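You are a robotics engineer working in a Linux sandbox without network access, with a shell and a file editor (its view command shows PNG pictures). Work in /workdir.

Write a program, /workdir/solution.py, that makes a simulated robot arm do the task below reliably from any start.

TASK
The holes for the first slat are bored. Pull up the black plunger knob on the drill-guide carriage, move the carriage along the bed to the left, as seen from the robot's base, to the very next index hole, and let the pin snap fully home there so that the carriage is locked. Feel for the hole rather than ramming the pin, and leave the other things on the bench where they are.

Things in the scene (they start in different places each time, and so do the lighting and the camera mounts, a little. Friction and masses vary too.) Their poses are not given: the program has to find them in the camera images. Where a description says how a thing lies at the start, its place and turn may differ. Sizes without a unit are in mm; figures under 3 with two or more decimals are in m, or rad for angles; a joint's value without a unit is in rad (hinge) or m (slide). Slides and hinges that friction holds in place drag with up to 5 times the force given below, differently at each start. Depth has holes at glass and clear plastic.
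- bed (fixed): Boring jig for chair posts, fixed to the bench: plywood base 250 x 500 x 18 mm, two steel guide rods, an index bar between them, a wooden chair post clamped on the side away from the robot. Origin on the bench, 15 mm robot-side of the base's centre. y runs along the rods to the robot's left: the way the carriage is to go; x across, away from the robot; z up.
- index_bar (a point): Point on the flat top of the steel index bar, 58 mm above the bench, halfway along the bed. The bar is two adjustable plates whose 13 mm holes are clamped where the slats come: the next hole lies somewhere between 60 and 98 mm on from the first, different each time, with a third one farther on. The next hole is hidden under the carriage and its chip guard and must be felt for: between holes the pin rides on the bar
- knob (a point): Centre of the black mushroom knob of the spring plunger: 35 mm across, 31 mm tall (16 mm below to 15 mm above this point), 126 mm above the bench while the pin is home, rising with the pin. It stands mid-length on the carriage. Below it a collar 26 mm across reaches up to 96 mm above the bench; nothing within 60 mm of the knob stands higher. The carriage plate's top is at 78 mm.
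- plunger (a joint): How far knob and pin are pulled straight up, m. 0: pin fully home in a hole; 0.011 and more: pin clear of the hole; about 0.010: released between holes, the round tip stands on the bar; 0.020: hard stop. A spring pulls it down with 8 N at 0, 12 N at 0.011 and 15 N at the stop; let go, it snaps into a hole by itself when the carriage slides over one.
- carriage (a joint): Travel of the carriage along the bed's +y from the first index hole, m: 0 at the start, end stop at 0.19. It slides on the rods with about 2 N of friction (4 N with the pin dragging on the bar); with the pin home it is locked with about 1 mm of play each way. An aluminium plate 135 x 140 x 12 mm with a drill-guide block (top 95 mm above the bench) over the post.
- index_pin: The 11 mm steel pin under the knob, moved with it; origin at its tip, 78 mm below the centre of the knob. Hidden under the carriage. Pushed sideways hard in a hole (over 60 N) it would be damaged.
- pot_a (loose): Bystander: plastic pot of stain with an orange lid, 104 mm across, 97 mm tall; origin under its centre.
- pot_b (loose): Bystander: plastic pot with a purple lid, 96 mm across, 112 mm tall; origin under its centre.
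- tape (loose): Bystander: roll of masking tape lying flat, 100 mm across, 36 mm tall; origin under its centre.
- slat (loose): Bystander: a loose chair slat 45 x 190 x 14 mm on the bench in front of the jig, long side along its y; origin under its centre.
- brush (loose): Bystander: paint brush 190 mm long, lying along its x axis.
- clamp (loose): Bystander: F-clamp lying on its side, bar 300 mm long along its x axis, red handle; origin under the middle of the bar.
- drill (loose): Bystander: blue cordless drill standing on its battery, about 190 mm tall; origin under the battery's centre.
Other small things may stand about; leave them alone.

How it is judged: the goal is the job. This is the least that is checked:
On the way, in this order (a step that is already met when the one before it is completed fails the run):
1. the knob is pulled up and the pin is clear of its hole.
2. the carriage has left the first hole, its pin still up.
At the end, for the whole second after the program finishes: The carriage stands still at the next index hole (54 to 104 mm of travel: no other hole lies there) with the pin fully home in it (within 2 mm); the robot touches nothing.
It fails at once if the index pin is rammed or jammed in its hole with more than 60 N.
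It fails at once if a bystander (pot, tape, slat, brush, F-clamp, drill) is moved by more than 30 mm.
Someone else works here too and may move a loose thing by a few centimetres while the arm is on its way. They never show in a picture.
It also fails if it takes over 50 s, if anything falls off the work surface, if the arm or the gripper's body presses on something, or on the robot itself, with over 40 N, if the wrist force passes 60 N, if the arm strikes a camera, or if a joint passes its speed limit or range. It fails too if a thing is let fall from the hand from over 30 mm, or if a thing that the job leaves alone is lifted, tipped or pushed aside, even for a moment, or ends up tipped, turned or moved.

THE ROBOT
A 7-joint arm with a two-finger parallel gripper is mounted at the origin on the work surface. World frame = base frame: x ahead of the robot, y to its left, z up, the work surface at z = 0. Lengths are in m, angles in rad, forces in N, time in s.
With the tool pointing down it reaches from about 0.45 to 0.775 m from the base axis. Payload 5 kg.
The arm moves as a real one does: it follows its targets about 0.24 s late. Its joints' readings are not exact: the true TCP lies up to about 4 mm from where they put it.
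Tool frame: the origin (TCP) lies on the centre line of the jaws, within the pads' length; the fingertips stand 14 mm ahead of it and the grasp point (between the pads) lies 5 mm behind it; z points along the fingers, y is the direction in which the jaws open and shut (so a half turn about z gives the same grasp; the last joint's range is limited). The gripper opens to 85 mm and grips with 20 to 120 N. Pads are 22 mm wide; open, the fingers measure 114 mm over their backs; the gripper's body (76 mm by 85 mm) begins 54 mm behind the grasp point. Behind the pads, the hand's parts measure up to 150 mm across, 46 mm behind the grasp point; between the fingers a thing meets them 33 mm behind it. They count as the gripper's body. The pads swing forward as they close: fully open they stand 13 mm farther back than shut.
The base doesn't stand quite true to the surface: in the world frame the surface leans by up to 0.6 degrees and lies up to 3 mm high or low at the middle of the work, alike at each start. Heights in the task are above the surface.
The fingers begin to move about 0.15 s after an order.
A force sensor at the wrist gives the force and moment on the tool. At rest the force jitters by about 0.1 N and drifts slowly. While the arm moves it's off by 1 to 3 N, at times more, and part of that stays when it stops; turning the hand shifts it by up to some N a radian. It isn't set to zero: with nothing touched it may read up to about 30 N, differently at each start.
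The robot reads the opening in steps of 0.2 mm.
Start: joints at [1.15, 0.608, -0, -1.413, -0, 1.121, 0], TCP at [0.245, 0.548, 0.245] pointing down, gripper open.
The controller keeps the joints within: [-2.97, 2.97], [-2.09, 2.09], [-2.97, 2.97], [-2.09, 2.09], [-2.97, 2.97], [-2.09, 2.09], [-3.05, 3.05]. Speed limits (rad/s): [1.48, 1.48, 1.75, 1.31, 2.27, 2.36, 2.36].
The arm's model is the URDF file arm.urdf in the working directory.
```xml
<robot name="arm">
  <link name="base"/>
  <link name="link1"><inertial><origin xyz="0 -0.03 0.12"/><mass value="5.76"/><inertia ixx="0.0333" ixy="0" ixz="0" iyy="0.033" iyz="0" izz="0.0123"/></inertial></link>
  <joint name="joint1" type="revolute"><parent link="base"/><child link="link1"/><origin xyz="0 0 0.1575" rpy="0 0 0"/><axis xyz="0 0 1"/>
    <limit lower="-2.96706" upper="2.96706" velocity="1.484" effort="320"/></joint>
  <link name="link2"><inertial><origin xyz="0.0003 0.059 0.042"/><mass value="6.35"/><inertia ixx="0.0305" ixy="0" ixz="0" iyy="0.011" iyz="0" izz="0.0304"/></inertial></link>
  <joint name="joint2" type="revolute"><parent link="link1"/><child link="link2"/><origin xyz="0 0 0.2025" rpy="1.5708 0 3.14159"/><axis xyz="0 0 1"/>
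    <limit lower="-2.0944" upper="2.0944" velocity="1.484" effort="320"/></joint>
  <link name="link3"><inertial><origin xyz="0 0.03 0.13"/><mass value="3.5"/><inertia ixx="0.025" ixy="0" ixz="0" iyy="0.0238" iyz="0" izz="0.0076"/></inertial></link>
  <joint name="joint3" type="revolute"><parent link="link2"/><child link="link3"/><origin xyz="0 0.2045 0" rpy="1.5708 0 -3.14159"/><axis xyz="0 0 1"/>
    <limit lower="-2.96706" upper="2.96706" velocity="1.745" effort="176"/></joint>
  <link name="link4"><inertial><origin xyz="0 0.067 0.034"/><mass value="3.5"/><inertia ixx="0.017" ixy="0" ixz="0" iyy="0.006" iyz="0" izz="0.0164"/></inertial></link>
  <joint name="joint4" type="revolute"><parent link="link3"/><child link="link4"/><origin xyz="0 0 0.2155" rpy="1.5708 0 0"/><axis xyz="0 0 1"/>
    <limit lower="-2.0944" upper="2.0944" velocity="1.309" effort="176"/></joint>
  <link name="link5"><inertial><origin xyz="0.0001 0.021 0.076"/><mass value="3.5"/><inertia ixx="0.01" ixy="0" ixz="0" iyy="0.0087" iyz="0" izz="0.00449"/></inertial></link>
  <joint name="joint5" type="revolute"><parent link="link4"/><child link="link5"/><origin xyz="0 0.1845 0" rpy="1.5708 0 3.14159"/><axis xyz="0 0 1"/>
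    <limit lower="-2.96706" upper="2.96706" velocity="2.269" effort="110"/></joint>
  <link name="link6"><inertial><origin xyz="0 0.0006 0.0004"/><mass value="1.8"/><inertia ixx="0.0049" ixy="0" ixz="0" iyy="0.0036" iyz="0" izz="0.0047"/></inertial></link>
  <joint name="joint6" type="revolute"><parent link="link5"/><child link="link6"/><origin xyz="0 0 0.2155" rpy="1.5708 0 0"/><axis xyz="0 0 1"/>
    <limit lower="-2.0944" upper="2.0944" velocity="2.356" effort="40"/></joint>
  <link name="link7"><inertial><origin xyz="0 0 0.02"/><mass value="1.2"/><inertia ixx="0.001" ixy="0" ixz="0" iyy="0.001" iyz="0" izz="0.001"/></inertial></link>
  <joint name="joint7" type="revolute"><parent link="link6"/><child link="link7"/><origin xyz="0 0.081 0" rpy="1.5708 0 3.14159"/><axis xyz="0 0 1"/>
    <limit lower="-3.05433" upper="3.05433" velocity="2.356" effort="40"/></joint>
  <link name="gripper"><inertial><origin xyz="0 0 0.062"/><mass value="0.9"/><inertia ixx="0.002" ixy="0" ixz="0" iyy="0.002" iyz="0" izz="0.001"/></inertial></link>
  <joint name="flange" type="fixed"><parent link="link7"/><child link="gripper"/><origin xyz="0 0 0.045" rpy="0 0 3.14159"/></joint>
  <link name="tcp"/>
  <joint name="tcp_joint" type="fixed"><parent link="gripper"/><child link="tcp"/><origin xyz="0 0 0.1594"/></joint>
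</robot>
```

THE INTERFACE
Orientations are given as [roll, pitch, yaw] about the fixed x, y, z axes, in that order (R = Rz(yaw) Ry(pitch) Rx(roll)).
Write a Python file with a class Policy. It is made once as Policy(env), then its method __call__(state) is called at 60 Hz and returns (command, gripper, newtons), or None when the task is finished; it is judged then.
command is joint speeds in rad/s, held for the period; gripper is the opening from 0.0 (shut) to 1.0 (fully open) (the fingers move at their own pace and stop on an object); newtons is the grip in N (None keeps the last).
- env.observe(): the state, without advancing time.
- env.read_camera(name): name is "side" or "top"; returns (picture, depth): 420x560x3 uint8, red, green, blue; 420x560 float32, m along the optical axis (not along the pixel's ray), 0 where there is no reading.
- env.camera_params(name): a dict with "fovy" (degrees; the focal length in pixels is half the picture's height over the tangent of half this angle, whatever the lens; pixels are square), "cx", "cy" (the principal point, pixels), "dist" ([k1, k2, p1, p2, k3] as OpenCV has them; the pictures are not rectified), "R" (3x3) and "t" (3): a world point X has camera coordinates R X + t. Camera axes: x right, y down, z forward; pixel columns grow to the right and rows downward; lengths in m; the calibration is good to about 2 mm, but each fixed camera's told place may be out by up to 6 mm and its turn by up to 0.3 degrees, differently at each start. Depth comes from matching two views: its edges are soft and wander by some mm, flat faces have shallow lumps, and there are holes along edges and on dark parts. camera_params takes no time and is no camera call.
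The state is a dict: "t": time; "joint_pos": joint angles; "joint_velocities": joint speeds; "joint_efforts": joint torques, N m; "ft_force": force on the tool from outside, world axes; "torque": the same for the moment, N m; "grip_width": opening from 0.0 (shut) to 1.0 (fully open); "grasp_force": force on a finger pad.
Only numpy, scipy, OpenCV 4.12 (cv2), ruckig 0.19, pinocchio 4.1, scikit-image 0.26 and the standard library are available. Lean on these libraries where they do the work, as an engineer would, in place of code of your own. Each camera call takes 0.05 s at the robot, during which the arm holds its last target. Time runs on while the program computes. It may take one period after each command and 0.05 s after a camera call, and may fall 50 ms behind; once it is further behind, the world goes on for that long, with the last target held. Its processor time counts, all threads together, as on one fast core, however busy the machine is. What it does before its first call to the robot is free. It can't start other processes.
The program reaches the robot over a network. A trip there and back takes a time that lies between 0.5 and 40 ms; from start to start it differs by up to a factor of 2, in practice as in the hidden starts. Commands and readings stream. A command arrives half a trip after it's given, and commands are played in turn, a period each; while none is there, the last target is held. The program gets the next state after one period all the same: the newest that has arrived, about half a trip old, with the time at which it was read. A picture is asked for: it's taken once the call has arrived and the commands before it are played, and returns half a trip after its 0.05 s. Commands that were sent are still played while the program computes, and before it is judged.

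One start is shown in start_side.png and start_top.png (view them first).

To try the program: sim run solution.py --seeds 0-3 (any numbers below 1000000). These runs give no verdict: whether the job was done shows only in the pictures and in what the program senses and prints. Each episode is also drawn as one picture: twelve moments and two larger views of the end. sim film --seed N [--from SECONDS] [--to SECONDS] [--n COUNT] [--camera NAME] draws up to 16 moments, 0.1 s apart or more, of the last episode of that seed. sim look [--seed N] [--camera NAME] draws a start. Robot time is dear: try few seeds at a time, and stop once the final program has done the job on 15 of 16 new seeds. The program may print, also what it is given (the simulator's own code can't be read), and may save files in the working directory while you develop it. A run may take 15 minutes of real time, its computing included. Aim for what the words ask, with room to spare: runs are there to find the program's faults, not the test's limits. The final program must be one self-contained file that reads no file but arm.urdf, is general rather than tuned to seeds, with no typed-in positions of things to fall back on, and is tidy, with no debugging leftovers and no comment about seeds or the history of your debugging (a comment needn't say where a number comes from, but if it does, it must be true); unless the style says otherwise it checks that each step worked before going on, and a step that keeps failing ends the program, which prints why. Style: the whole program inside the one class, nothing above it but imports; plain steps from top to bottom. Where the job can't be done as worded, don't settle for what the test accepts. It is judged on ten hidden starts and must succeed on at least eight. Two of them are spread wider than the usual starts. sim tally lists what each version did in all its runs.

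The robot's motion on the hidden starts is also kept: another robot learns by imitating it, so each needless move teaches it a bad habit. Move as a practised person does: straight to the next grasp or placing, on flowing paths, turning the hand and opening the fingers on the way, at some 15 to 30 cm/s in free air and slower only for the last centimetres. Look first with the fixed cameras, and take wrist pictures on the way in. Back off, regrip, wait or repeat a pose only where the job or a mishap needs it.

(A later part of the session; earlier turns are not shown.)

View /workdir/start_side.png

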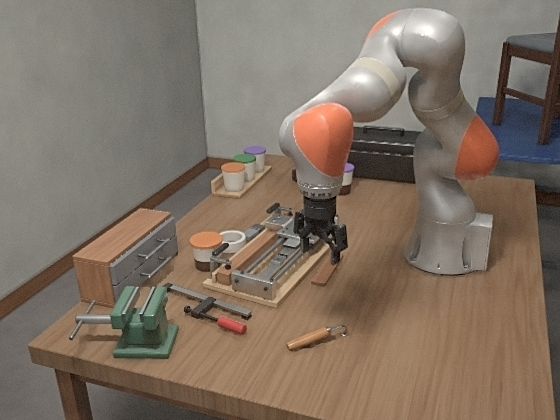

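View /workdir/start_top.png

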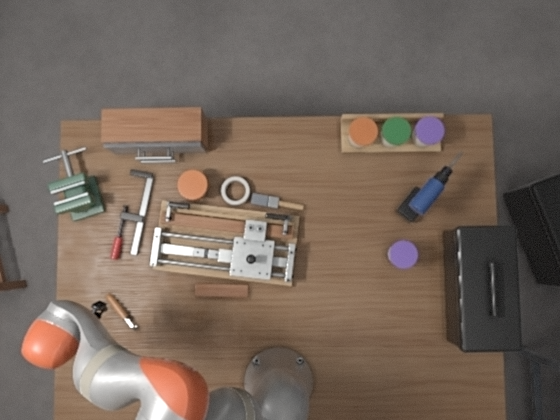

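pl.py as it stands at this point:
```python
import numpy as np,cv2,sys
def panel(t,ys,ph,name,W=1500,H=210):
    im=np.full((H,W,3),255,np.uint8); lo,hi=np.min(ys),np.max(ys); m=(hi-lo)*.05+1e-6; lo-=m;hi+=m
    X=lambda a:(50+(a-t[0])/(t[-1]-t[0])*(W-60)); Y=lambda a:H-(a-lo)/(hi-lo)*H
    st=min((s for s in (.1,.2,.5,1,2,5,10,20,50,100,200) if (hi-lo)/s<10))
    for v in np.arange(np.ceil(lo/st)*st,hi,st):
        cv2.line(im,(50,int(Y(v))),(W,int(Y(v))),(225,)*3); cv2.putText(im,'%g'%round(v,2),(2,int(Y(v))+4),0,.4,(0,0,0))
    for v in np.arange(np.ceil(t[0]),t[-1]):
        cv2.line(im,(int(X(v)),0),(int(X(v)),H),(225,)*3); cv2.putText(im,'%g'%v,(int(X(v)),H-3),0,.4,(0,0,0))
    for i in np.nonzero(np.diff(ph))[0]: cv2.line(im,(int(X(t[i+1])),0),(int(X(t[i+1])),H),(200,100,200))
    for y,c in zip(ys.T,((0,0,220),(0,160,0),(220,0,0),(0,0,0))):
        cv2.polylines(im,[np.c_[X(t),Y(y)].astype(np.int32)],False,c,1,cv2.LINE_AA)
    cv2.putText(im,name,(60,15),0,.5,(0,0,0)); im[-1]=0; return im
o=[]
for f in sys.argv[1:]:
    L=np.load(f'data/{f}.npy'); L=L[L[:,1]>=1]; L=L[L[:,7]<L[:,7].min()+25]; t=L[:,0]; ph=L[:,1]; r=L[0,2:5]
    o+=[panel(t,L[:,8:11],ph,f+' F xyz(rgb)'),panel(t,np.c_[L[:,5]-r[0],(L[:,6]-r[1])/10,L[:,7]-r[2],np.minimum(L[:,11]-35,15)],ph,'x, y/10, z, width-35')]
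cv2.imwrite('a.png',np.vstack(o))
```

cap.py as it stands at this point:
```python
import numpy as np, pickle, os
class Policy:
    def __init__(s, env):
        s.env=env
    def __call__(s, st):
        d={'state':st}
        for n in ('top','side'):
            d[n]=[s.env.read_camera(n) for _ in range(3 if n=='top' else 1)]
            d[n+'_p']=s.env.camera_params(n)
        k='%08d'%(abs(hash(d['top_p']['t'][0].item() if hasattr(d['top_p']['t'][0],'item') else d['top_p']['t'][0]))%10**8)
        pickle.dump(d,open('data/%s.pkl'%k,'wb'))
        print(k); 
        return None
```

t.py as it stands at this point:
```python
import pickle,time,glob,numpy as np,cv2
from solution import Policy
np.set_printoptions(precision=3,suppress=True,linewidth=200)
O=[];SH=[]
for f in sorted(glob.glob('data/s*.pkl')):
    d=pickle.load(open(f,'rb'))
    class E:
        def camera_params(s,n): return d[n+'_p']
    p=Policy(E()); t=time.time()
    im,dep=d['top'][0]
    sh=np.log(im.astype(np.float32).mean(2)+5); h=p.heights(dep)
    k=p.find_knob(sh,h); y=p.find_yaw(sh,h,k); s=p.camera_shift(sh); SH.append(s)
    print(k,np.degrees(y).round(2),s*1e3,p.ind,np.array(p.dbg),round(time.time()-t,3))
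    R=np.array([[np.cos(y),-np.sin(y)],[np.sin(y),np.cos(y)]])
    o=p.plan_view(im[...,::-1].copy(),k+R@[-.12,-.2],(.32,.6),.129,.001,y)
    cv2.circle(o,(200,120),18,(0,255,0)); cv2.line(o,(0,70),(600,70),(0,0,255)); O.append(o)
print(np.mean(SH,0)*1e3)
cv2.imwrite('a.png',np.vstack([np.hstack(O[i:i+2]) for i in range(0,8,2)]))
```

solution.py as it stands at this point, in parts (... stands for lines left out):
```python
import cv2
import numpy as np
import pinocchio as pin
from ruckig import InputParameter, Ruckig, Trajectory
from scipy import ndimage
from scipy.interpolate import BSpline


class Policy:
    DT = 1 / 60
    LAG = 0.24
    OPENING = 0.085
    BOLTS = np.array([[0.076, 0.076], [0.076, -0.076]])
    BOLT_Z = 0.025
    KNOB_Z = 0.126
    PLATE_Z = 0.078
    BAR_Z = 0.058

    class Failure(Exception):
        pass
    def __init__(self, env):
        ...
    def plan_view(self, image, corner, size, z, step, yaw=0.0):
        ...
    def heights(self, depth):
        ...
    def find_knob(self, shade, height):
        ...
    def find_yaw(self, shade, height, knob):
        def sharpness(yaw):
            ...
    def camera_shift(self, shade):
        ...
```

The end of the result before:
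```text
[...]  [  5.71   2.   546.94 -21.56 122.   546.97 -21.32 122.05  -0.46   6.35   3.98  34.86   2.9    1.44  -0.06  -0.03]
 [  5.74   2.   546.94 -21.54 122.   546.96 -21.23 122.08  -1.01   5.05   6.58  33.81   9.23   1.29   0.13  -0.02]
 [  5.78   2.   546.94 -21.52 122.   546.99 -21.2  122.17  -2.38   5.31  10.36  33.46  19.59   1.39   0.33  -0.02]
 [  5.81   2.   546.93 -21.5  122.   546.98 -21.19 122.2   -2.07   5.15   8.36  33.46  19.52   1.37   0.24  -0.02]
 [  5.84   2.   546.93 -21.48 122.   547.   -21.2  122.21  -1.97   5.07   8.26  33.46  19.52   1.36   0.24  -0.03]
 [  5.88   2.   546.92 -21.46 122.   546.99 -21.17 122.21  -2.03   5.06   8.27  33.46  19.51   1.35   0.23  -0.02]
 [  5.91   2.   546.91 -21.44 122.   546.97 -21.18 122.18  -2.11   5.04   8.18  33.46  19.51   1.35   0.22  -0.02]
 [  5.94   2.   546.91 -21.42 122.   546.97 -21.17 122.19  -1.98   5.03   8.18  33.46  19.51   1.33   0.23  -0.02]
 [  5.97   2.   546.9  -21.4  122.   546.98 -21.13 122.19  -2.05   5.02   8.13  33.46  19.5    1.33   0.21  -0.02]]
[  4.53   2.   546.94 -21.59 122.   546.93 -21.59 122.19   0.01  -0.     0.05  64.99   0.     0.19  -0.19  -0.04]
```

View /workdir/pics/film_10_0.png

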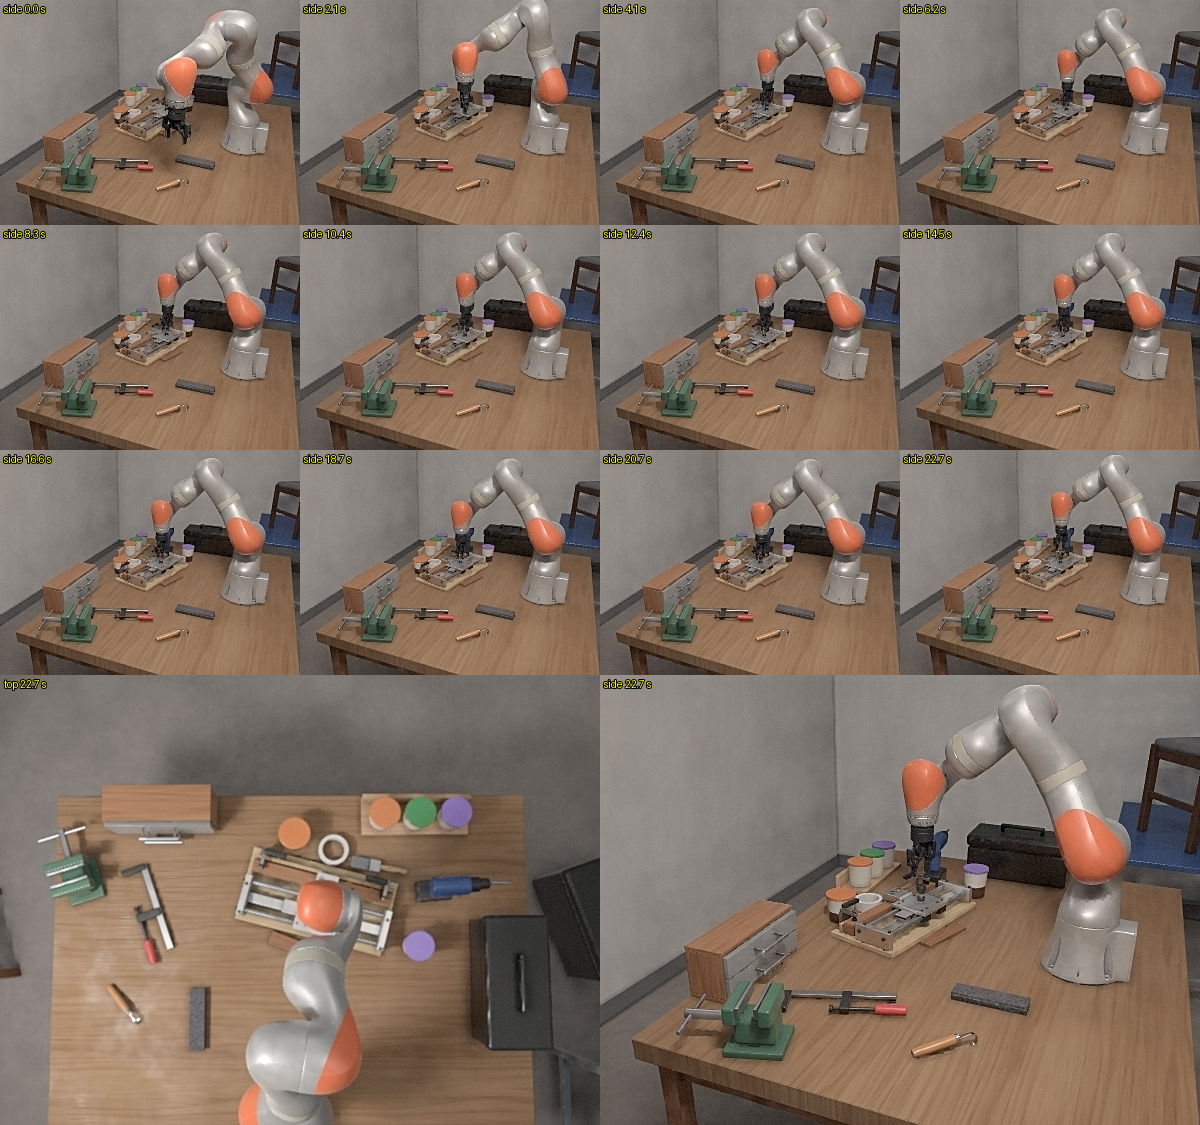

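```bash
cd /workdir; cat > solution.py <<'E'
from collections import deque

import cv2
import numpy as np
import pinocchio as pin
from ruckig import InputParameter, Ruckig, Trajectory
from scipy import ndimage
from scipy.interpolate import BSpline


class Policy:
    """Moves the drill-guide carriage to its next index hole; job() lists the steps.

    Each step is a generator that sets the targets and yields once per control period. Once the
    jig is found, positions and forces are in the bed's axes: x across it, y along it, z up.
    """

    DT = 1 / 60

    # The robot (m, N).
    FULL_OPENING = 0.085
    BASE_BOLTS = np.array([[0.076, 0.076], [0.076, -0.076]])  # front bolt holes in the arm's own foot
    BASE_BOLT_Z = 0.012
    FORCE_LIMIT = 45.0

    # The jig (m, N).
    KNOB_WIDTH = 0.035
    KNOB_Z = 0.126
    PLATE_Z = 0.078
    BAR_Z = 0.058
    PIN_DEPTH = 0.010  # from standing on the bar to fully home
    SPRING = 12.0  # with the pin standing on the bar

    # The motion (m, m/s, N). Lifts and travels count from where the knob was gripped.
    CLEAR_OPENING = 0.062
    GRASP_Z = 0.122
    LIGHT_GRIP, FIRM_GRIP = 20.0, 60.0
    HIGH_LIFT, LOW_LIFT = 0.016, 0.0125
    CARRY_TRAVEL = 0.040
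    FIRST_FEEL, LAST_FEEL = 0.050, 0.102  # the next hole's near rim lies between these
    FEEL_SPEED = 0.015
    SINK_SPEED = 0.008
    TOUCH_SPEED = 0.003

    def __init__(self, env):
        cv2.setNumThreads(1)
        self.env = env
        self.model = pin.buildModelFromUrdf("arm.urdf")
        self.data = self.model.createData()
        self.tcp_frame = self.model.getFrameId("tcp")

        camera = env.camera_params("top")
        focal = 210 / np.tan(np.radians(camera["fovy"]) / 2)
        self.K = np.array([[focal, 0, camera["cx"]], [0, focal, camera["cy"]], [0, 0, 1]])
        self.dist, self.R = np.array(camera["dist"], float), np.array(camera["R"], float)
        self.eye = -self.R.T @ camera["t"]
        pixels = np.dstack(np.meshgrid(np.arange(560.0), np.arange(420.0)))
        rays = cv2.undistortPoints(pixels.reshape(-1, 1, 2), self.K, self.dist).reshape(pixels.shape)
        self.rays = np.dstack([rays, np.ones((420, 560))]) @ self.R

        state = env.observe()
        self.q = np.array(state["joint_pos"], float)  # as commanded
        start = self.tcp_pose(self.q)
        self.axes = np.eye(3)
        self.target = start.translation.copy()
        self.hand_yaw = pin.rpy.matrixToRpy(start.rotation)[2]
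        self.opening, self.grip = self.FULL_OPENING, self.LIGHT_GRIP
        self.force_zero = np.array(state["ft_force"], float)
        self.readings = deque(maxlen=2)
        self.steps = self.job()

    def __call__(self, state):
        self.readings.append(np.array(state["ft_force"]))
        self.force = (np.mean(self.readings, axis=0) - self.force_zero) @ self.axes
        self.tcp = self.tcp_pose(np.array(state["joint_pos"])).translation @ self.axes
        self.width = state["grip_width"] * self.FULL_OPENING
        self.pad_force = state["grasp_force"]
        try:
            self.require(np.linalg.norm(self.force) < self.FORCE_LIMIT, "too much force on the wrist")
            next(self.steps)
        except StopIteration:
            return None
        except RuntimeError as reason:
            print(f"Stopped: {reason}.")
            return None
        return self.joint_speeds(), self.opening / self.FULL_OPENING, self.grip

    # ---- The steps ----

    def job(self):
        knob, bed_yaw = self.look()
        yield from self.reach(knob, bed_yaw)
        yield from self.grip_knob()
        home = self.tcp.copy()
        yield from self.pull_up(home)
        yield from self.carry(home)
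        hanging = self.force[2]  # the reading while the hand bears the whole spring
        yield from self.set_pin_on_bar(home, hanging)
        for _ in range(3):
            yield from self.feel_for_hole(home, hanging)
            seated = yield from self.seat_pin()
            if seated:
                break
        travel = self.tcp[1] - home[1]
        yield from self.let_go()
        self.require(seated, "the pin would not go home")
        print(f"Done: the pin is home after {1000 * travel:.0f} mm of travel.")

    def look(self):
        """The knob's world x, y and the bed's yaw, from the top camera."""
        for _ in range(3):
            picture, depth = self.env.read_camera("top")
            shade = np.log(picture.mean(axis=2, dtype=np.float32) + 5)
            try:
                knob = self.find_knob(shade, self.heights(depth))
                return knob - self.camera_error(shade), self.find_bed_yaw(shade, knob)
            except RuntimeError as reason:
                failure = reason
        raise failure

    def reach(self, knob, bed_yaw):
        """One sweep round the base and down over the knob, turning the jaws in line with the bed."""
        start, start_yaw = self.target, self.hand_yaw
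        swing = np.arctan2(knob[1], knob[0]) - np.arctan2(start[1], start[0])
        turn = swing + (bed_yaw - start_yaw - swing + np.pi / 2) % np.pi - np.pi / 2
        middle = (start[:2] + knob) / 2
        middle *= max(1, 0.53 / np.linalg.norm(middle))
        corners = [start, [*middle, start[2]], [*knob, start[2]], [*knob, self.GRASP_Z + 0.06], [*knob, self.GRASP_Z]]
        self.axes = pin.rpy.rpyToMatrix(0, 0, bed_yaw)
        path = BSpline([0, 0, 0, 0, 0.7, 1, 1, 1, 1], corners @ self.axes, 3)(np.linspace(0, 1, 1000))
        along = np.r_[0, np.cumsum(np.linalg.norm(np.diff(path, axis=0), axis=1))]
        for distance in self.profile(along[-1], speed=0.28, accel=0.35):
            self.target = np.array([np.interp(distance, along, axis) for axis in path.T])
            share = self.ease(distance / (along[-1] - 0.05))
            self.hand_yaw = start_yaw + share * turn
            self.opening = self.FULL_OPENING + share * (self.CLEAR_OPENING - self.FULL_OPENING)
            yield

    def grip_knob(self):
        """Close until a pad touches, centre the hand on the knob, and squeeze."""
        arrived = False
        for _ in self.within(2.5, "the fingers did not meet the knob"):
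            if not arrived:
                self.force_zero = np.mean(self.readings, axis=0)
                arrived = np.linalg.norm(self.tcp - self.target) < 0.001
            elif abs(self.force[1]) > 2.0 and self.pad_force > 0.5 or self.pad_force > 4.0:
                break
            self.opening -= 0.02 * self.DT
            yield

        off_centre = np.sign(self.force[1]) * max(self.width - self.KNOB_WIDTH, 0) / 2
        gap = max(self.opening - self.KNOB_WIDTH, 0)
        for share in self.shares(0.1 + abs(off_centre) / 0.02):
            self.target[1] += share * off_centre
            yield
        for share in self.shares(gap / 0.03):
            self.opening -= share * gap
            yield

        for _ in self.within(3.0, "no firm grip on the knob"):
            if self.pad_force > 0.85 * self.FIRM_GRIP and abs(self.force[1]) < 12.0:
                break
            self.opening = max(self.opening - 0.012 * self.DT, 0.0)
            self.grip = min(self.grip + 100 * self.DT, self.FIRM_GRIP)
            self.give_way(along=True, vertical=0.0)
            yield
        self.opening, self.grip = 0.0, self.FIRM_GRIP
        self.require(abs(self.width - self.KNOB_WIDTH) < 0.008, "what the fingers hold is not the knob's width")

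    def pull_up(self, home):
        for rise in np.diff(self.profile(home[2] + self.HIGH_LIFT - self.target[2], speed=0.04, accel=0.25)):
            self.target[2] += rise
            self.give_way(along=True)
            yield
        for _ in self.within(1.0, "the knob would not come up"):
            if self.tcp[2] > home[2] + self.LOW_LIFT:
                break
            yield
        self.require_knob_held()

    def carry(self, home):
        """Take the carriage over the stretch that has no hole, ending with the pin just above the bar."""
        first, length = self.target[1], home[1] + self.CARRY_TRAVEL - self.target[1]
        for distance in self.profile(length, speed=0.06, accel=0.2, end_speed=self.FEEL_SPEED):
            sink = (self.HIGH_LIFT - self.LOW_LIFT) * self.ease(2 * distance / length - 1)
            self.target[1:] = first + distance, home[2] + self.HIGH_LIFT - sink
            self.give_way()
            yield
        self.require_knob_held()

    def set_pin_on_bar(self, home, hanging):
        """Still moving on, lower the knob until the bar begins to take the spring's load."""
        for _ in self.within(2.5, "the pin did not come down on the index bar"):
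            if self.force[2] > hanging + self.SPRING / 2:
                break
            self.target[1] = min(self.target[1] + self.FEEL_SPEED * self.DT, home[1] + self.FIRST_FEEL)
            self.target[2] -= self.TOUCH_SPEED * self.DT
            self.give_way()
            yield
        self.target[2] = self.tcp[2]

    def feel_for_hole(self, home, hanging):
        """Slide the pin along the bar until the spring's load falls back on the hand; stop over the hole."""
        while self.force[2] > hanging + self.SPRING / 2 or self.tcp[1] < home[1] + self.FIRST_FEEL:
            self.require(self.tcp[1] < home[1] + self.LAST_FEEL, "felt no hole where the next one must lie")
            self.target[1] += self.FEEL_SPEED * self.DT
            self.give_way(vertical=hanging + self.SPRING + 2.0)
            yield
        # The load is back when the round tip is about 5 mm short of the hole's centre.
        rest = self.tcp[1] + 0.005 - self.target[1]
        for share in self.shares(0.05):
            self.target[1] += share * rest
            yield

    def seat_pin(self):
        """Follow the spring down, letting the hole guide the pin. True if it bottoms at full depth."""
        nearly_home = self.tcp[2] - self.PIN_DEPTH + 0.0015
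        for _ in range(round(4.0 / self.DT)):
            if self.force[2] < -1.0:
                self.target[2] -= (self.SINK_SPEED if self.target[2] > nearly_home else self.TOUCH_SPEED) * self.DT
            else:
                self.target[2] = self.tcp[2]
                if self.tcp[2] < nearly_home:
                    return True
            self.give_way(along=True)
            yield
        self.target[2] = self.tcp[2]
        return False

    def let_go(self):
        self.opening, self.grip = self.CLEAR_OPENING, self.LIGHT_GRIP
        for _ in self.within(1.5, "the fingers did not open"):
            if self.width > self.KNOB_WIDTH + 0.002:
                break
            yield
        for rise in np.diff(self.profile(0.07, speed=0.2, accel=0.6)):
            self.target[2] += rise
            yield

    # ---- Checks ----

    @staticmethod
    def require(condition, reason):
        if not condition:
            raise RuntimeError(reason)

    def require_knob_held(self):
        self.require(self.width > self.KNOB_WIDTH - 0.010 and self.force[2] < -self.SPRING / 2,
                     "the knob slipped out of the fingers")

    def within(self, seconds, reason):
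        """Periods for a loop that has to break out in time."""
        yield from range(round(seconds / self.DT))
        raise RuntimeError(reason)

    # ---- Seeing ----

    def plan_view(self, image, corner, size, z, step, yaw=0.0):
        """Resample a top camera image on a level grid at height z; x counts rows, y columns."""
        axes = pin.rpy.rpyToMatrix(0, 0, yaw) * step
        to_camera = self.R @ np.column_stack([axes[:, 1], axes[:, 0], [*corner, z] - self.eye])
        shape = round(size[1] / step) + 1, round(size[0] / step) + 1
        maps = cv2.initUndistortRectifyMap(self.K, self.dist, np.linalg.inv(to_camera), np.eye(3), shape, cv2.CV_32FC1)
        return cv2.remap(image, *maps, cv2.INTER_LINEAR)

    @staticmethod
    def ring_mean(view, inner, outer, step):
        """The mean over a ring round each point of a plan view."""
        n = round(outer / step)
        radius = np.hypot(*np.mgrid[-n:n + 1, -n:n + 1]) * step
        ring = (radius >= inner) & (radius < outer)
        return cv2.filter2D(view.astype(np.float32), -1, ring / ring.sum())

    def heights(self, depth):
        """Each pixel's height above a plane fitted to the bench, with small holes filled."""
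        valid = depth > 0
        points = self.eye + self.rays * depth[..., None]
        x, y, z = points[::4, ::4][valid[::4, ::4]].T
        near = (x > 0.15) & (x < 0.85) & (abs(y) < 0.6) & (abs(z) < 0.07)
        places, z = np.column_stack([x, y, np.ones_like(x)])[near], z[near]
        plane = np.array([0, 0, np.median(z)])
        for band in (0.02, 0.012, 0.008):
            bench = abs(z - places @ plane) < band
            plane = np.linalg.lstsq(places[bench], z[bench], rcond=None)[0]
        height = (points[..., 2] - points[..., :2] @ plane[:2] - plane[2]) * valid
        height, weight = (cv2.GaussianBlur(a.astype(np.float32), (0, 0), 1.0) for a in (height, valid))
        return height / np.maximum(weight, 1e-6)

    def find_knob(self, shade, height):
        """The knob is a dark disc with the carriage plate all round it; its rim gives its centre."""
        corner, step = np.array([0.25, -0.55]), 0.004
        view, relief = (self.plan_view(a, corner, (0.65, 1.1), self.KNOB_Z, step) for a in (shade, height))
        on_plate = self.ring_mean(abs(relief - self.PLATE_Z) < 0.015, 0.026, 0.05, step) > 0.7
        contrast = on_plate * (self.ring_mean(view, 0.026, 0.05, step) - self.ring_mean(view, 0, 0.015, step))
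        self.require(contrast.max() > 0.3, "cannot see the knob on the carriage")
        rough = corner + step * np.array(ndimage.maximum_position(contrast))

        step = 0.0005
        view = np.exp(self.plan_view(shade, rough - 0.035, (0.07, 0.07), self.KNOB_Z, step))
        rim = self.ring_mean(view, 0.018, 0.022, step) - self.ring_mean(view, 0.013, 0.017, step)
        return rough - 0.010 + step * np.array(ndimage.maximum_position(rim[50:-50, 50:-50]))

    def find_bed_yaw(self, shade, knob):
        """Averaged along the bed's direction, its rods, bar and post show as the sharpest stripes."""
        def sharpness(yaw):
            corner = knob + pin.rpy.rpyToMatrix(0, 0, yaw)[:2, :2] @ (-0.09, -0.12)
            stripes = self.plan_view(shade, corner, (0.23, 0.42), self.BAR_Z, 0.002, yaw).mean(axis=1)
            return np.sum(ndimage.gaussian_filter1d(stripes, 1.0, order=1) ** 2)

        yaws = np.radians(np.arange(-75, 76, 1.5))
        scores = np.array([sharpness(yaw) for yaw in yaws])
        self.require(scores.max() > 4 * np.median(scores), "cannot see which way the bed runs")
        return max(yaws[scores.argmax()] + np.radians(np.linspace(-1.2, 1.2, 25)), key=sharpness)

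    def camera_error(self, shade):
        """How far the camera misplaces things in x, y, judged by the two dark bolt holes in the arm's foot."""
        step, both = 0.0005, 1.0
        for bolt in self.BASE_BOLTS:
            view = self.plan_view(shade, bolt - 0.035, (0.07, 0.07), self.BASE_BOLT_Z, step)
            spot = cv2.GaussianBlur(view, (0, 0), 8) - cv2.GaussianBlur(view, (0, 0), 3)
            both = both * np.sqrt(np.maximum(spot[30:-30, 30:-30], 0))
        self.require(both.max() > 0.1, "cannot see the bolt holes in the arm's foot")
        return step * np.array(ndimage.maximum_position(both)) - 0.020

    # ---- Moving ----

    def tcp_pose(self, q):
        pin.framesForwardKinematics(self.model, self.data, q)
        return self.data.oMf[self.tcp_frame].copy()

    def joint_speeds(self):
        """The speeds that take the commanded pose to the target in one period, tool down and elbow up."""
        now = self.tcp_pose(self.q)
        turn = pin.rpy.rpyToMatrix(np.pi, 0, self.hand_yaw) @ now.rotation.T
        error = np.r_[self.axes @ self.target - now.translation, pin.log3(turn)]
        J = pin.computeFrameJacobian(self.model, self.data, self.q, self.tcp_frame, pin.LOCAL_WORLD_ALIGNED)
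        J[:, 2] = 0
        speeds = J.T @ np.linalg.solve(J @ J.T + 1e-6 * np.eye(6), error) / self.DT
        speeds /= max(1.0, np.max(abs(speeds) / (0.8 * self.model.velocityLimit)))
        self.q += speeds * self.DT
        return speeds

    def give_way(self, along=False, vertical=None):
        """Yield to force across the bed and, if asked, along it; if asked, hold a vertical force."""
        excess = np.array([self.force[0], self.force[1] if along else 0.0,
                           0.0 if vertical is None else self.force[2] - vertical])
        excess -= np.clip(excess, -0.5, 0.5)
        self.target += np.array([1e-4, 1e-4, 5e-5]) * excess * self.DT

    def profile(self, length, speed, accel, end_speed=0.0):
        """The distance covered at each period of a jerk-limited move from rest."""
        plan, move = InputParameter(1), Trajectory(1)
        plan.current_position, plan.target_position, plan.target_velocity = [0.0], [length], [end_speed]
        plan.max_velocity, plan.max_acceleration, plan.max_jerk = [speed], [accel], [8 * accel]
        Ruckig(1).calculate(plan, move)
        times = np.linspace(0, move.duration, round(move.duration / self.DT) + 1)
        return np.array([move.at_time(t)[0][0] for t in times])

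    def shares(self, seconds):
        """The part of a short, smooth move that falls to each period."""
        return np.diff(self.ease(np.linspace(0, 1, round(seconds / self.DT) + 1)))

    @staticmethod
    def ease(x):
        x = np.clip(x, 0, 1)
        return x * x * (3 - 2 * x)
E
cat > wrap.txt <<'E'

Base=Policy
class Policy(Base):
    NAMES=['reach','grip_knob','pull_up','carry','set_pin_on_bar','feel_for_hole','seat_pin','let_go']
    log=None
    def look(s):
        r=Base.look(s); print('knob',r[0].round(3),'yaw',np.degrees(r[1]).round(1),'cam',s.ce*1e3); return s.fault(r)
    def fault(s,r): return r
    def camera_error(s,sh):
        s.ce=Base.camera_error(s,sh); s.key='%05d'%(abs(s.eye[0])*1e7%1e5)
        import pickle; pickle.dump((sh,s.env.camera_params('top')),open('data/v%s.pkl'%s.key,'wb')); return s.ce
    def __call__(s,st):
        if s.log is None: s.log=[]
        r=Base.__call__(s,st)
        if r is None:
            L=np.array(s.log); np.save('data/L%s.npy'%s.key,L); print('L'+s.key)
            H=L[L[:,1]==1][-1,5:8]; o=''
            for i,n in enumerate(s.NAMES):
                P=L[L[:,1]==i]
                if len(P): o+='%s %.1fs F%s | '%(n[:4],len(P)/60,abs(P[:,8:11]).max(0).round().astype(int))
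            print(o); print('centre',(H-L[L[:,1]==0][-1,2:5]).round(1),*[(L[L[:,1]==i][-1,5:8]-H).round(1) for i in (2,4,5,6) if (L[:,1]==i).any()],'w',L[:,11].min().round(1))
            return r
        s.log.append([st['t'],s.NAMES.index(s.steps.gi_yieldfrom.__name__),*s.target*1e3,*s.tcp*1e3,*s.force,s.width*1e3,s.pad_force,*st['joint_pos']])
        return r
E
cat solution.py wrap.txt > dbg.py; sim run dbg.py --seeds 1-4 | tee out.txt;  python3 pl.py $(grep -o 'L[0-9]\{5\}' out.txt)
```

View /workdir/a.png

```text
seed 1: ran (13.92 s, 0.05 s of it while the program computed)
  peaks (forces smoothed over 0.04 s; joint_speed as a share of its limit): {'wrist_N': 18.16, 'joint_speed': 0.38}
  printed:
    knob [0.507 0.052] yaw 24.1 cam [-4.5 11.5]
    Done: the pin is home after 78 mm of travel.
    L11443
    reac 3.2s F[3 2 2] | grip 1.9s F[ 4  9 13] | pull 0.8s F[ 4  5 14] | carr 1.0s F[ 3 10 15] | set_ 0.8s F[ 2 10 13] | feel 1.9s F[ 2 12 11] | seat 1.8s F[ 3  9 12] | let_ 1.0s F[3 2 7] | 
    centre [ 0.  -0.6  0.3] [-0.1 -0.  12.4] [ 0.1 46.7 10.8] [ 0.1 74.3 10.5] [ 0.2 77.6  0.4] w 32.2
seed 2: ran (13.47 s, 0.05 s of it while the program computed)
  peaks (forces smoothed over 0.04 s; joint_speed as a share of its limit): {'wrist_N': 15.89, 'joint_speed': 0.4}
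  printed:
    knob [ 0.486 -0.067] yaw -16.1 cam [9.  2.5]
    Done: the pin is home after 68 mm of travel.
    L25346
    reac 3.6s F[2 3 1] | grip 1.9s F[ 3  4 12] | pull 0.8s F[ 4  3 14] | carr 1.0s F[ 3  4 15] | set_ 0.7s F[ 2  4 13] | feel 1.2s F[ 3  7 12] | seat 1.8s F[ 3  4 13] | let_ 1.0s F[3 2 7] | 
    centre [0.  0.2 0.3] [-0.1  0.  12.4] [ 0.1 45.7 11. ] [ 0.1 63.8 10.8] [ 0.2 67.7  0.6] w 32.1
seed 3: ran (14.07 s, 0.06 s of it while the program computed)
  peaks (forces smoothed over 0.04 s; joint_speed as a share of its limit): {'wrist_N': 18.61, 'joint_speed': 0.42}
  printed:
    knob [ 0.457 -0.124] yaw -14.3 cam [ 1. -5.]
    Done: the pin is home after 74 mm of travel.
    L55576
    reac 3.8s F[1 3 2] | grip 1.9s F[ 4 11 17] | pull 0.8s F[ 4  2 18] | carr 1.0s F[ 4 11 15] | set_ 0.7s F[ 3 11 14] | feel 1.7s F[ 2 13 11] | seat 1.8s F[ 3 10 13] | let_ 1.0s F[4 2 7] | 
    centre [ 0.  -0.8  0.3] [-0.1 -0.1 12.5] [ 0.1 45.1 11.1] [ 0.1 70.4 10.9] [ 0.2 73.7  0.7] w 32.1
seed 4: ran (14.15 s, 0.05 s of it while the program computed)
  peaks (forces smoothed over 0.04 s; joint_speed as a share of its limit): {'wrist_N': 17.01, 'joint_speed': 0.4}
  printed:
    knob [ 0.492 -0.084] yaw -32.0 cam [-3.  2.]
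    Done: the pin is home after 76 mm of travel.
    L21760
    reac 3.7s F[2 4 2] | grip 2.0s F[ 3  3 11] | pull 0.8s F[ 3  4 14] | carr 1.0s F[ 4  7 15] | set_ 0.6s F[ 1  8 13] | feel 1.9s F[ 4 10 11] | seat 1.8s F[ 2  7 13] | let_ 1.0s F[3 4 7] | 
    centre [0.  0.2 0.3] [-0.1 -0.  12.4] [-0.2 44.6 11. ] [-0.3 72.5 10.8] [-0.2 76.   0.7] w 32.1
seed 1 drawn, picture: /workdir/pics/film_14_1.png
seed 2 drawn, picture: /workdir/pics/film_14_2.png
seed 3 drawn, picture: /workdir/pics/film_14_3.png
seed 4 drawn, picture: /workdir/pics/film_14_4.png
4 run
```

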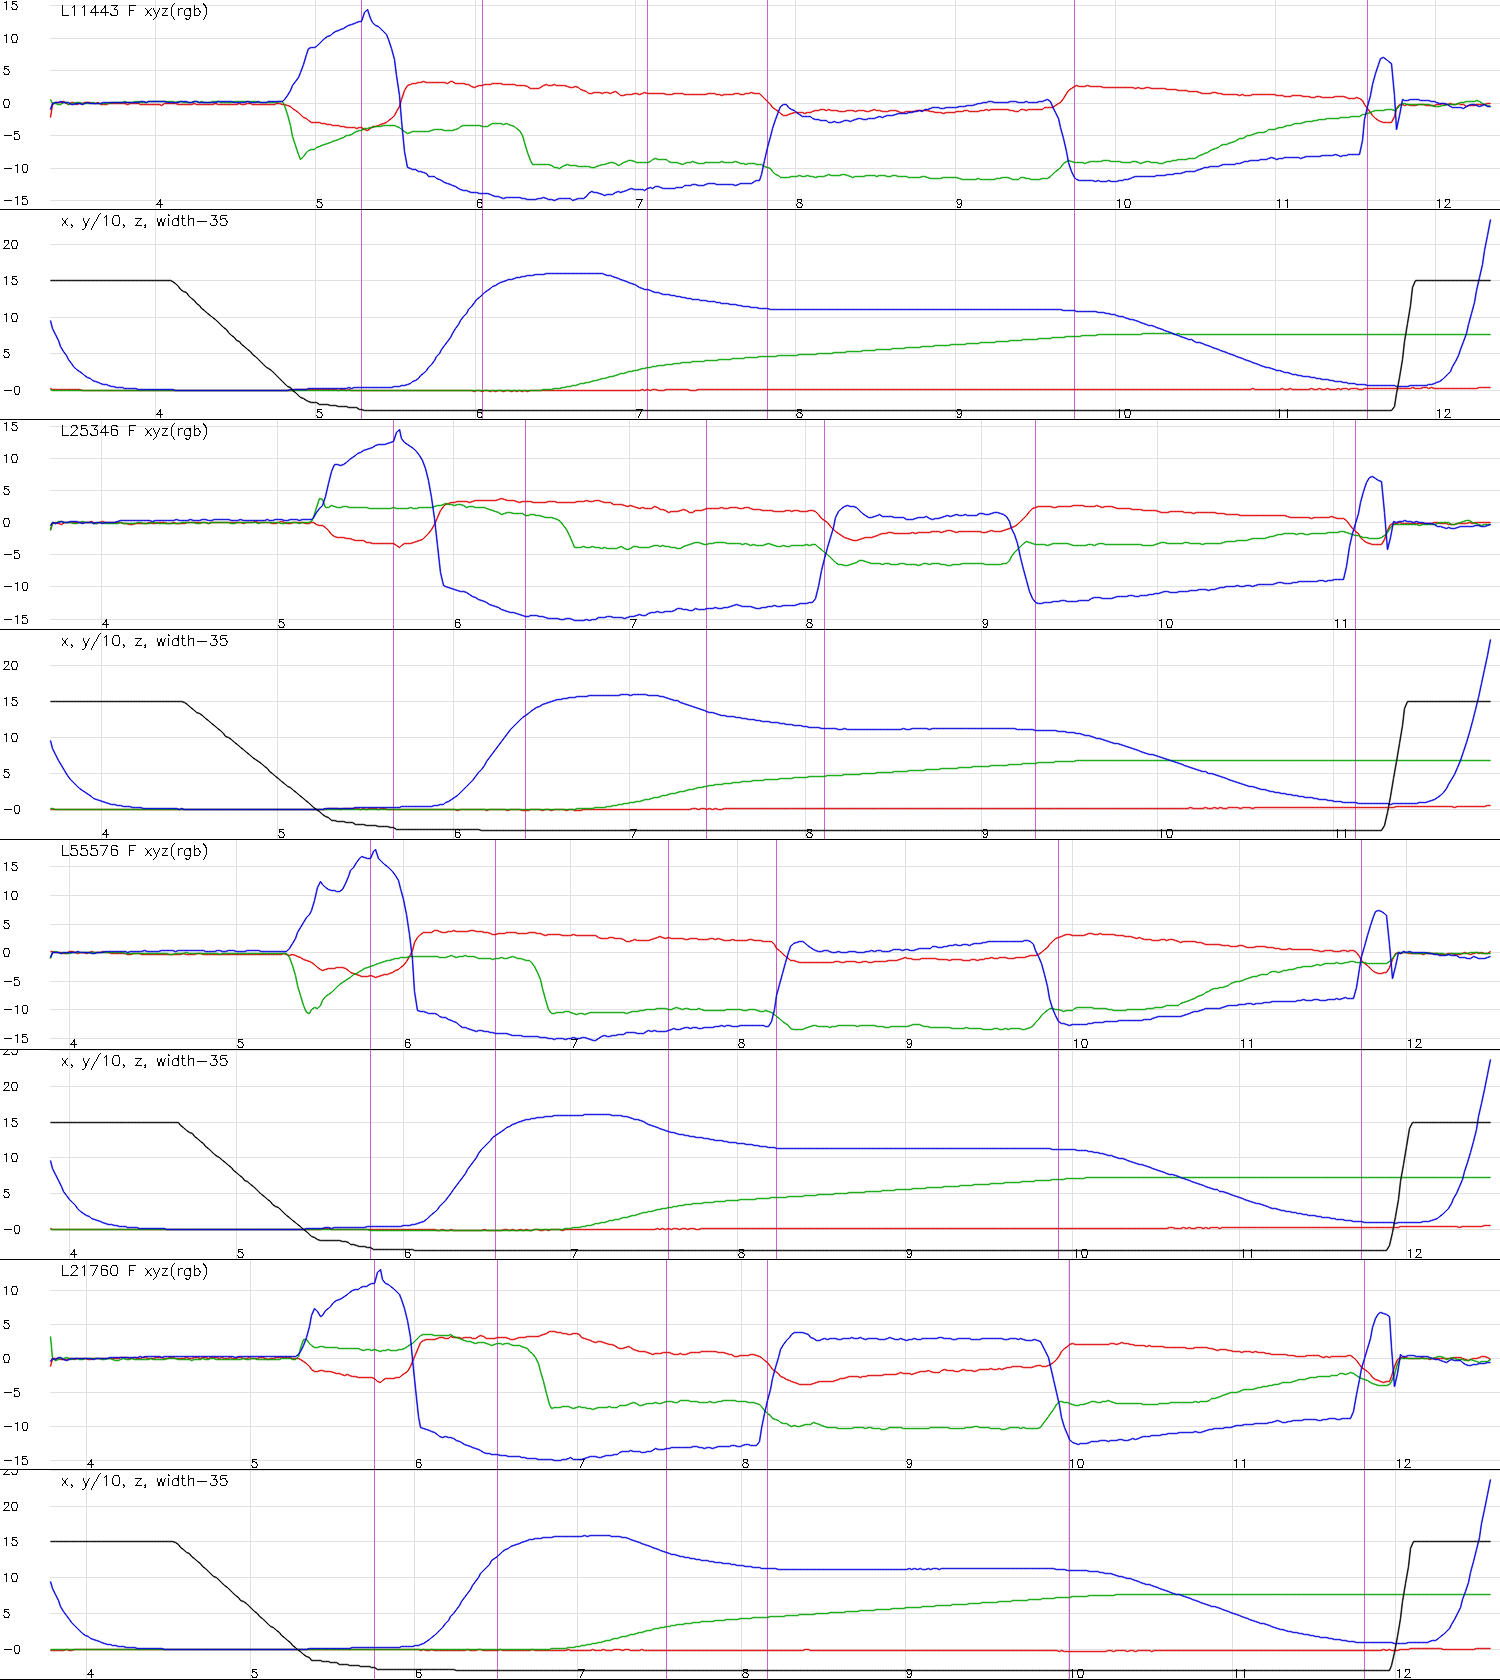

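```bash
cd /workdir; python3 - <<'E'
s=open('solution.py').read()
s=s.replace("""            self.give_way()
            yield
        self.target[2] = self.tcp[2]
""","""            self.give_way()
            yield
        self.target[2] = self.tcp[2] - 0.0001  # take back the target's lead, all but a light preload
""")
a=s.index("        for _ in range(round(4.0"); b=s.index("    def let_go")
s=s[:a]+"""        too_deep, blocked_for = nearly_home - 0.006, 0.0
        while blocked_for < 0.8:
            self.require(self.target[2] > too_deep, "the pin found no bottom")
            if self.force[2] < -1.0:
                self.target[2] -= (self.SINK_SPEED if self.target[2] > nearly_home else self.TOUCH_SPEED) * self.DT
            else:
                self.target[2] = max(self.target[2], self.tcp[2])
                if self.tcp[2] < nearly_home:
                    return True
                blocked_for += self.DT
            self.give_way(along=True)
            yield
        return False

"""+s[b:]
s=s.replace("CLEAR_OPENING = 0.062","CLEAR_OPENING = 0.060").replace("self.opening -= 0.02 * self.DT","self.opening -= self.CLOSE_SPEED * self.DT").replace("    FEEL_SPEED = 0.015\n","    CLOSE_SPEED = 0.024\n    FEEL_SPEED = 0.015\n")
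s=s.replace("elif abs(self.force[1]) > 2.0 and self.pad_force > 0.5 or","elif (abs(self.force[1]) > 2.0 and self.pad_force > 0.5) or")
open('solution.py','w').write(s)
w=open('wrap.txt').read()
open('f1.py','w').write(s+w.replace("return r\n    def camera","return r[0]+[.007,.007],r[1]+.025\n    def camera"))
open('f2.py','w').write(s+w.replace("return r\n    def camera","return r[0]+[-.007,-.007],r[1]-.025\n    def camera")+'''    once=False
    def feel_for_hole(s,h,g):
        for _ in Base.feel_for_hole(s,h,g):
            if not s.once and s.tcp[1]>h[1]+.049: s.once=True; return
            yield
''')
E
(sim run f1.py --seeds 5; sim run f2.py --seeds 7) | tee out.txt;  python3 pl.py $(grep -o 'L[0-9]\{5\}' out.txt)
sed -i "s/range(3 if n=='top' else 1)/range(1)/; s#data/%s.pkl#data/sx%s.pkl#" cap.py; sim run cap.py --seeds 20-35 >/dev/null; sed 's/from solution/from percep_dbg/' t.py > t2.py; sed -i 's/BOLT_Z = 0.025/BOLT_Z = 0.012/' percep_dbg.py; sed -i '/imwrite/d' t2.py; python3 t2.py | sed 's/array//g'
```

View /workdir/a.png

```text
seed 5: ran (13.52 s)
  peaks (forces smoothed over 0.04 s; joint_speed as a share of its limit): {'wrist_N': 17.66, 'joint_speed': 0.39}
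  printed:
    knob [0.491 0.017] yaw 0.7 cam [1.  3.5]
    Done: the pin is home after 73 mm of travel.
    L11619
    reac 3.3s F[3 2 1] | grip 1.8s F[ 3 11 13] | pull 0.8s F[ 3  5 14] | carr 1.0s F[ 7  9 15] | set_ 0.8s F[ 8  9 14] | feel 1.6s F[ 7 11 11] | seat 1.8s F[ 7  8 12] | let_ 1.0s F[3 2 8] | 
    centre [ 0.1 -4.8  0.2] [-0.1  0.1 12.2] [ 1.  46.7 10.9] [ 1.5 69.4 10.7] [ 1.9 72.9  0.5] w 32.1
seed 5 drawn, picture: /workdir/pics/film_15_5.png
1 run
seed 7: ran (14.29 s, 0.06 s of it while the program computed)
  peaks (forces smoothed over 0.04 s; joint_speed as a share of its limit): {'wrist_N': 18.29, 'joint_speed': 0.4}
  printed:
    knob [0.47  0.063] yaw 1.5 cam [ 2.5 -4. ]
    Done: the pin is home after 75 mm of travel.
    L80568
    reac 3.2s F[2 3 2] | grip 1.8s F[ 3 10 14] | pull 0.8s F[ 4  5 16] | carr 1.0s F[ 4 10 15] | set_ 0.6s F[ 4 10 13] | feel 1.9s F[ 9 13 11] | seat 2.6s F[ 9 13 13] | let_ 1.0s F[5 3 8] | 
    centre [0.1 3.4 0.2] [-0.1 -0.1 12.5] [-0.7 44.6 11. ] [-1.4 72.2 10.7] [-1.4 75.5  0.6] w 32.2
seed 7 drawn, picture: /workdir/pics/film_16_7.png
1 run
[ 0.527 -0.157] -14.9 [4.5 5. ] [([5. , 5.5]), ([4.5, 4.5]), ([  0.047, 125.   ,   4.   ,   4.   ])] [ 0.865  1.    -0.    21.548  2.094  0.456  0.111] 0.062
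[0.503 0.063] 24.1 [-4.5 11.5] [([-4.5, 12. ]), ([-4. , 11.5]), ([  0.04, 124.  ,  -5.  ,  10.  ])] [ 0.899  1.     0.    14.212  2.186  0.33   0.173] 0.059
[ 0.495 -0.064] -16.0 [9. 2.] [([9.5, 2.5]), ([9. , 1.5]), ([  0.045, 124.   ,   9.   ,   3.   ])] [ 0.773  1.    -0.    15.107  1.988  0.408  0.084] 0.061
[ 0.458 -0.129] -14.3 [ 1. -5.] [([ 1., -5.]), ([ 1.5, -5. ]), ([  0.048, 122.   ,   5.   ,  -5.   ])] [ 0.828  1.    -0.    16.233  2.964  0.261  0.071] 0.058
[ 0.488 -0.082] -32.0 [-3.  2.] [([-2.,  2.]), ([-4.5,  2. ]), ([  0.042, 118.   ,   3.   ,   4.   ])] [ 0.902  0.989  0.152 20.661  2.774  0.28   0.101] 0.057
[0.492 0.021] 0.7 [1.  3.5] [([0.5, 3.5]), ([1.5, 4.5]), ([  0.04, 124.  ,   0.  ,   4.  ])] [0.79  1.    0.171 9.786 1.996 0.399 0.137] 0.063
[ 0.457 -0.014] -14.7 [-0.5 -6.5] [([-0.5, -6.5]), ([ 0.5, -7. ]), ([  0.037, 118.   ,   6.   ,  -8.   ])] [ 0.707  1.     0.084 24.101  2.936  0.311  0.098] 0.059
[0.472 0.059] 1.5 [ 2.5 -4. ] [([ 2., -4.]), ([ 2.5, -3. ]), ([  0.047, 123.   ,   4.   ,  -4.   ])] [ 0.86   1.     0.014 42.87   4.253  0.392  0.102] 0.062
[ 0.534 -0.194] 8.7 [-3.  -8.5] [([-2.5, -8. ]), ([-3.5, -9. ]), ([  0.043, 124.   ,  -2.   ,  -8.   ])] [ 0.785  0.994  0.055 24.266  2.128  0.272  0.112] 0.061
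[ 0.48  -0.074] 3.6 [ 2.  -6.5] [([ 1.5, -5.5]), ([ 2., -7.]), ([  0.044, 122.   ,   5.   ,  -8.   ])] [ 0.727  1.    -0.    16.528  2.601  0.263  0.063] 0.058
[ 0.529 -0.01 ] 5.3 [ 1.  -2.5] [([ 1.5, -3. ]), ([ 1. , -1.5]), ([  0.052, 123.   ,   3.   ,  -2.   ])] [ 0.956  1.     0.329 14.668  2.479  0.352  0.06 ] 0.064
[ 0.546 -0.065] -23.1 [-2.  2.] [([-4.,  1.]), ([-1. ,  2.5]), ([  0.04, 123.  ,  -1.  ,   0.  ])] [ 0.828  0.994 -0.    28.979  2.821  0.357  0.162] 0.056
[ 0.478 -0.03 ] 9.6 [-1.   0.5] [([-1.5,  1. ]), ([-0.5,  0. ]), ([  0.036, 118.   ,   6.   ,   3.   ])] [ 0.686  0.994  0.108 30.759  2.507  0.275  0.08 ] 0.055
[ 0.519 -0.112] -10.3 [-2.5 11. ] [([-2.5, 10.5]), ([-3. , 11.5]), ([  0.041, 124.   ,  -3.   ,  11.   ])] [ 0.915  0.98   0.    13.16   2.575  0.3    0.111] 0.052
[ 0.541 -0.134] -28.6 [-0.5 -1. ] [([-0.5, -1.5]), ([-0.5, -0.5]), ([  0.052, 123.   ,   2.   ,  -1.   ])] [ 0.843  0.997  0.015 12.936  2.01   0.359  0.11 ] 0.052
[ 0.621 -0.106] 32.3 [-0.5  0.5] [([-0.5,  0.5]), ([-1. ,  1.5]), ([  0.048, 121.   ,   5.   ,   1.   ])] [ 0.851  0.997  0.087 38.952  3.361  0.381  0.154] 0.049
[ 0.472 -0.19 ] -8.1 [9.5 3. ] [([11.5,  2.5]), ([8.5, 3. ]), ([  0.045, 121.   ,  13.   ,   5.   ])] [ 0.84   1.     0.056 28.419  2.955  0.251  0.164] 0.05
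[ 0.526 -0.125] -16.7 [-3.5 -3. ] [([-3.5, -3. ]), ([-3., -3.]), ([  0.042, 124.   ,  -3.   ,  -4.   ])] [ 0.83   1.     0.073 19.576  2.841  0.402  0.087] 0.054
[ 0.431 -0.192] -23.7 [-6.   4.5] [([-5.5,  3.5]), ([-6.5,  5.5]), ([  0.038, 118.   ,   1.   ,   4.   ])] [ 0.743  1.     0.037 35.802  2.973  0.328  0.079] 0.06
[ 0.538 -0.23 ] 10.3 [-4. -3.] [([-4.5, -3.5]), ([-3.5, -2. ]), ([  0.038, 120.   ,   1.   ,  -4.   ])] [ 0.709  0.994  0.105 18.996  3.025  0.245  0.061] 0.056
[ 0.419 -0.145] -2.1 [ 6.5 10. ] [([ 6.5, 10. ]), ([7. , 9.5]), ([  0.047, 123.   ,   9.   ,  10.   ])] [ 0.731  1.     0.048 34.488  2.826  0.371  0.094] 0.055
[ 0.411 -0.125] -19.7 [-4.5  9. ] [([-5.,  8.]), ([-4.5,  9.5]), ([  0.049, 124.   ,  -5.   ,   9.   ])] [ 0.904  1.     0.12  11.566  1.822  0.331  0.079] 0.056
[ 0.425 -0.155] -35.5 [ 6.5 -6.5] [([ 6.5, -6.5]), ([ 6.5, -6.5]), ([  0.062, 124.   ,   7.   ,  -8.   ])] [ 0.77   1.     0.087 43.08   3.185  0.317  0.081] 0.055
[0.452 0.061] 4.5 [-2.  3.] [([-2.5,  3. ]), ([-1.5,  3. ]), ([  0.049, 122.   ,   1.   ,   1.   ])] [ 0.938  1.    -0.    20.354  2.606  0.369  0.084] 0.054
[0.25  0.875]
```

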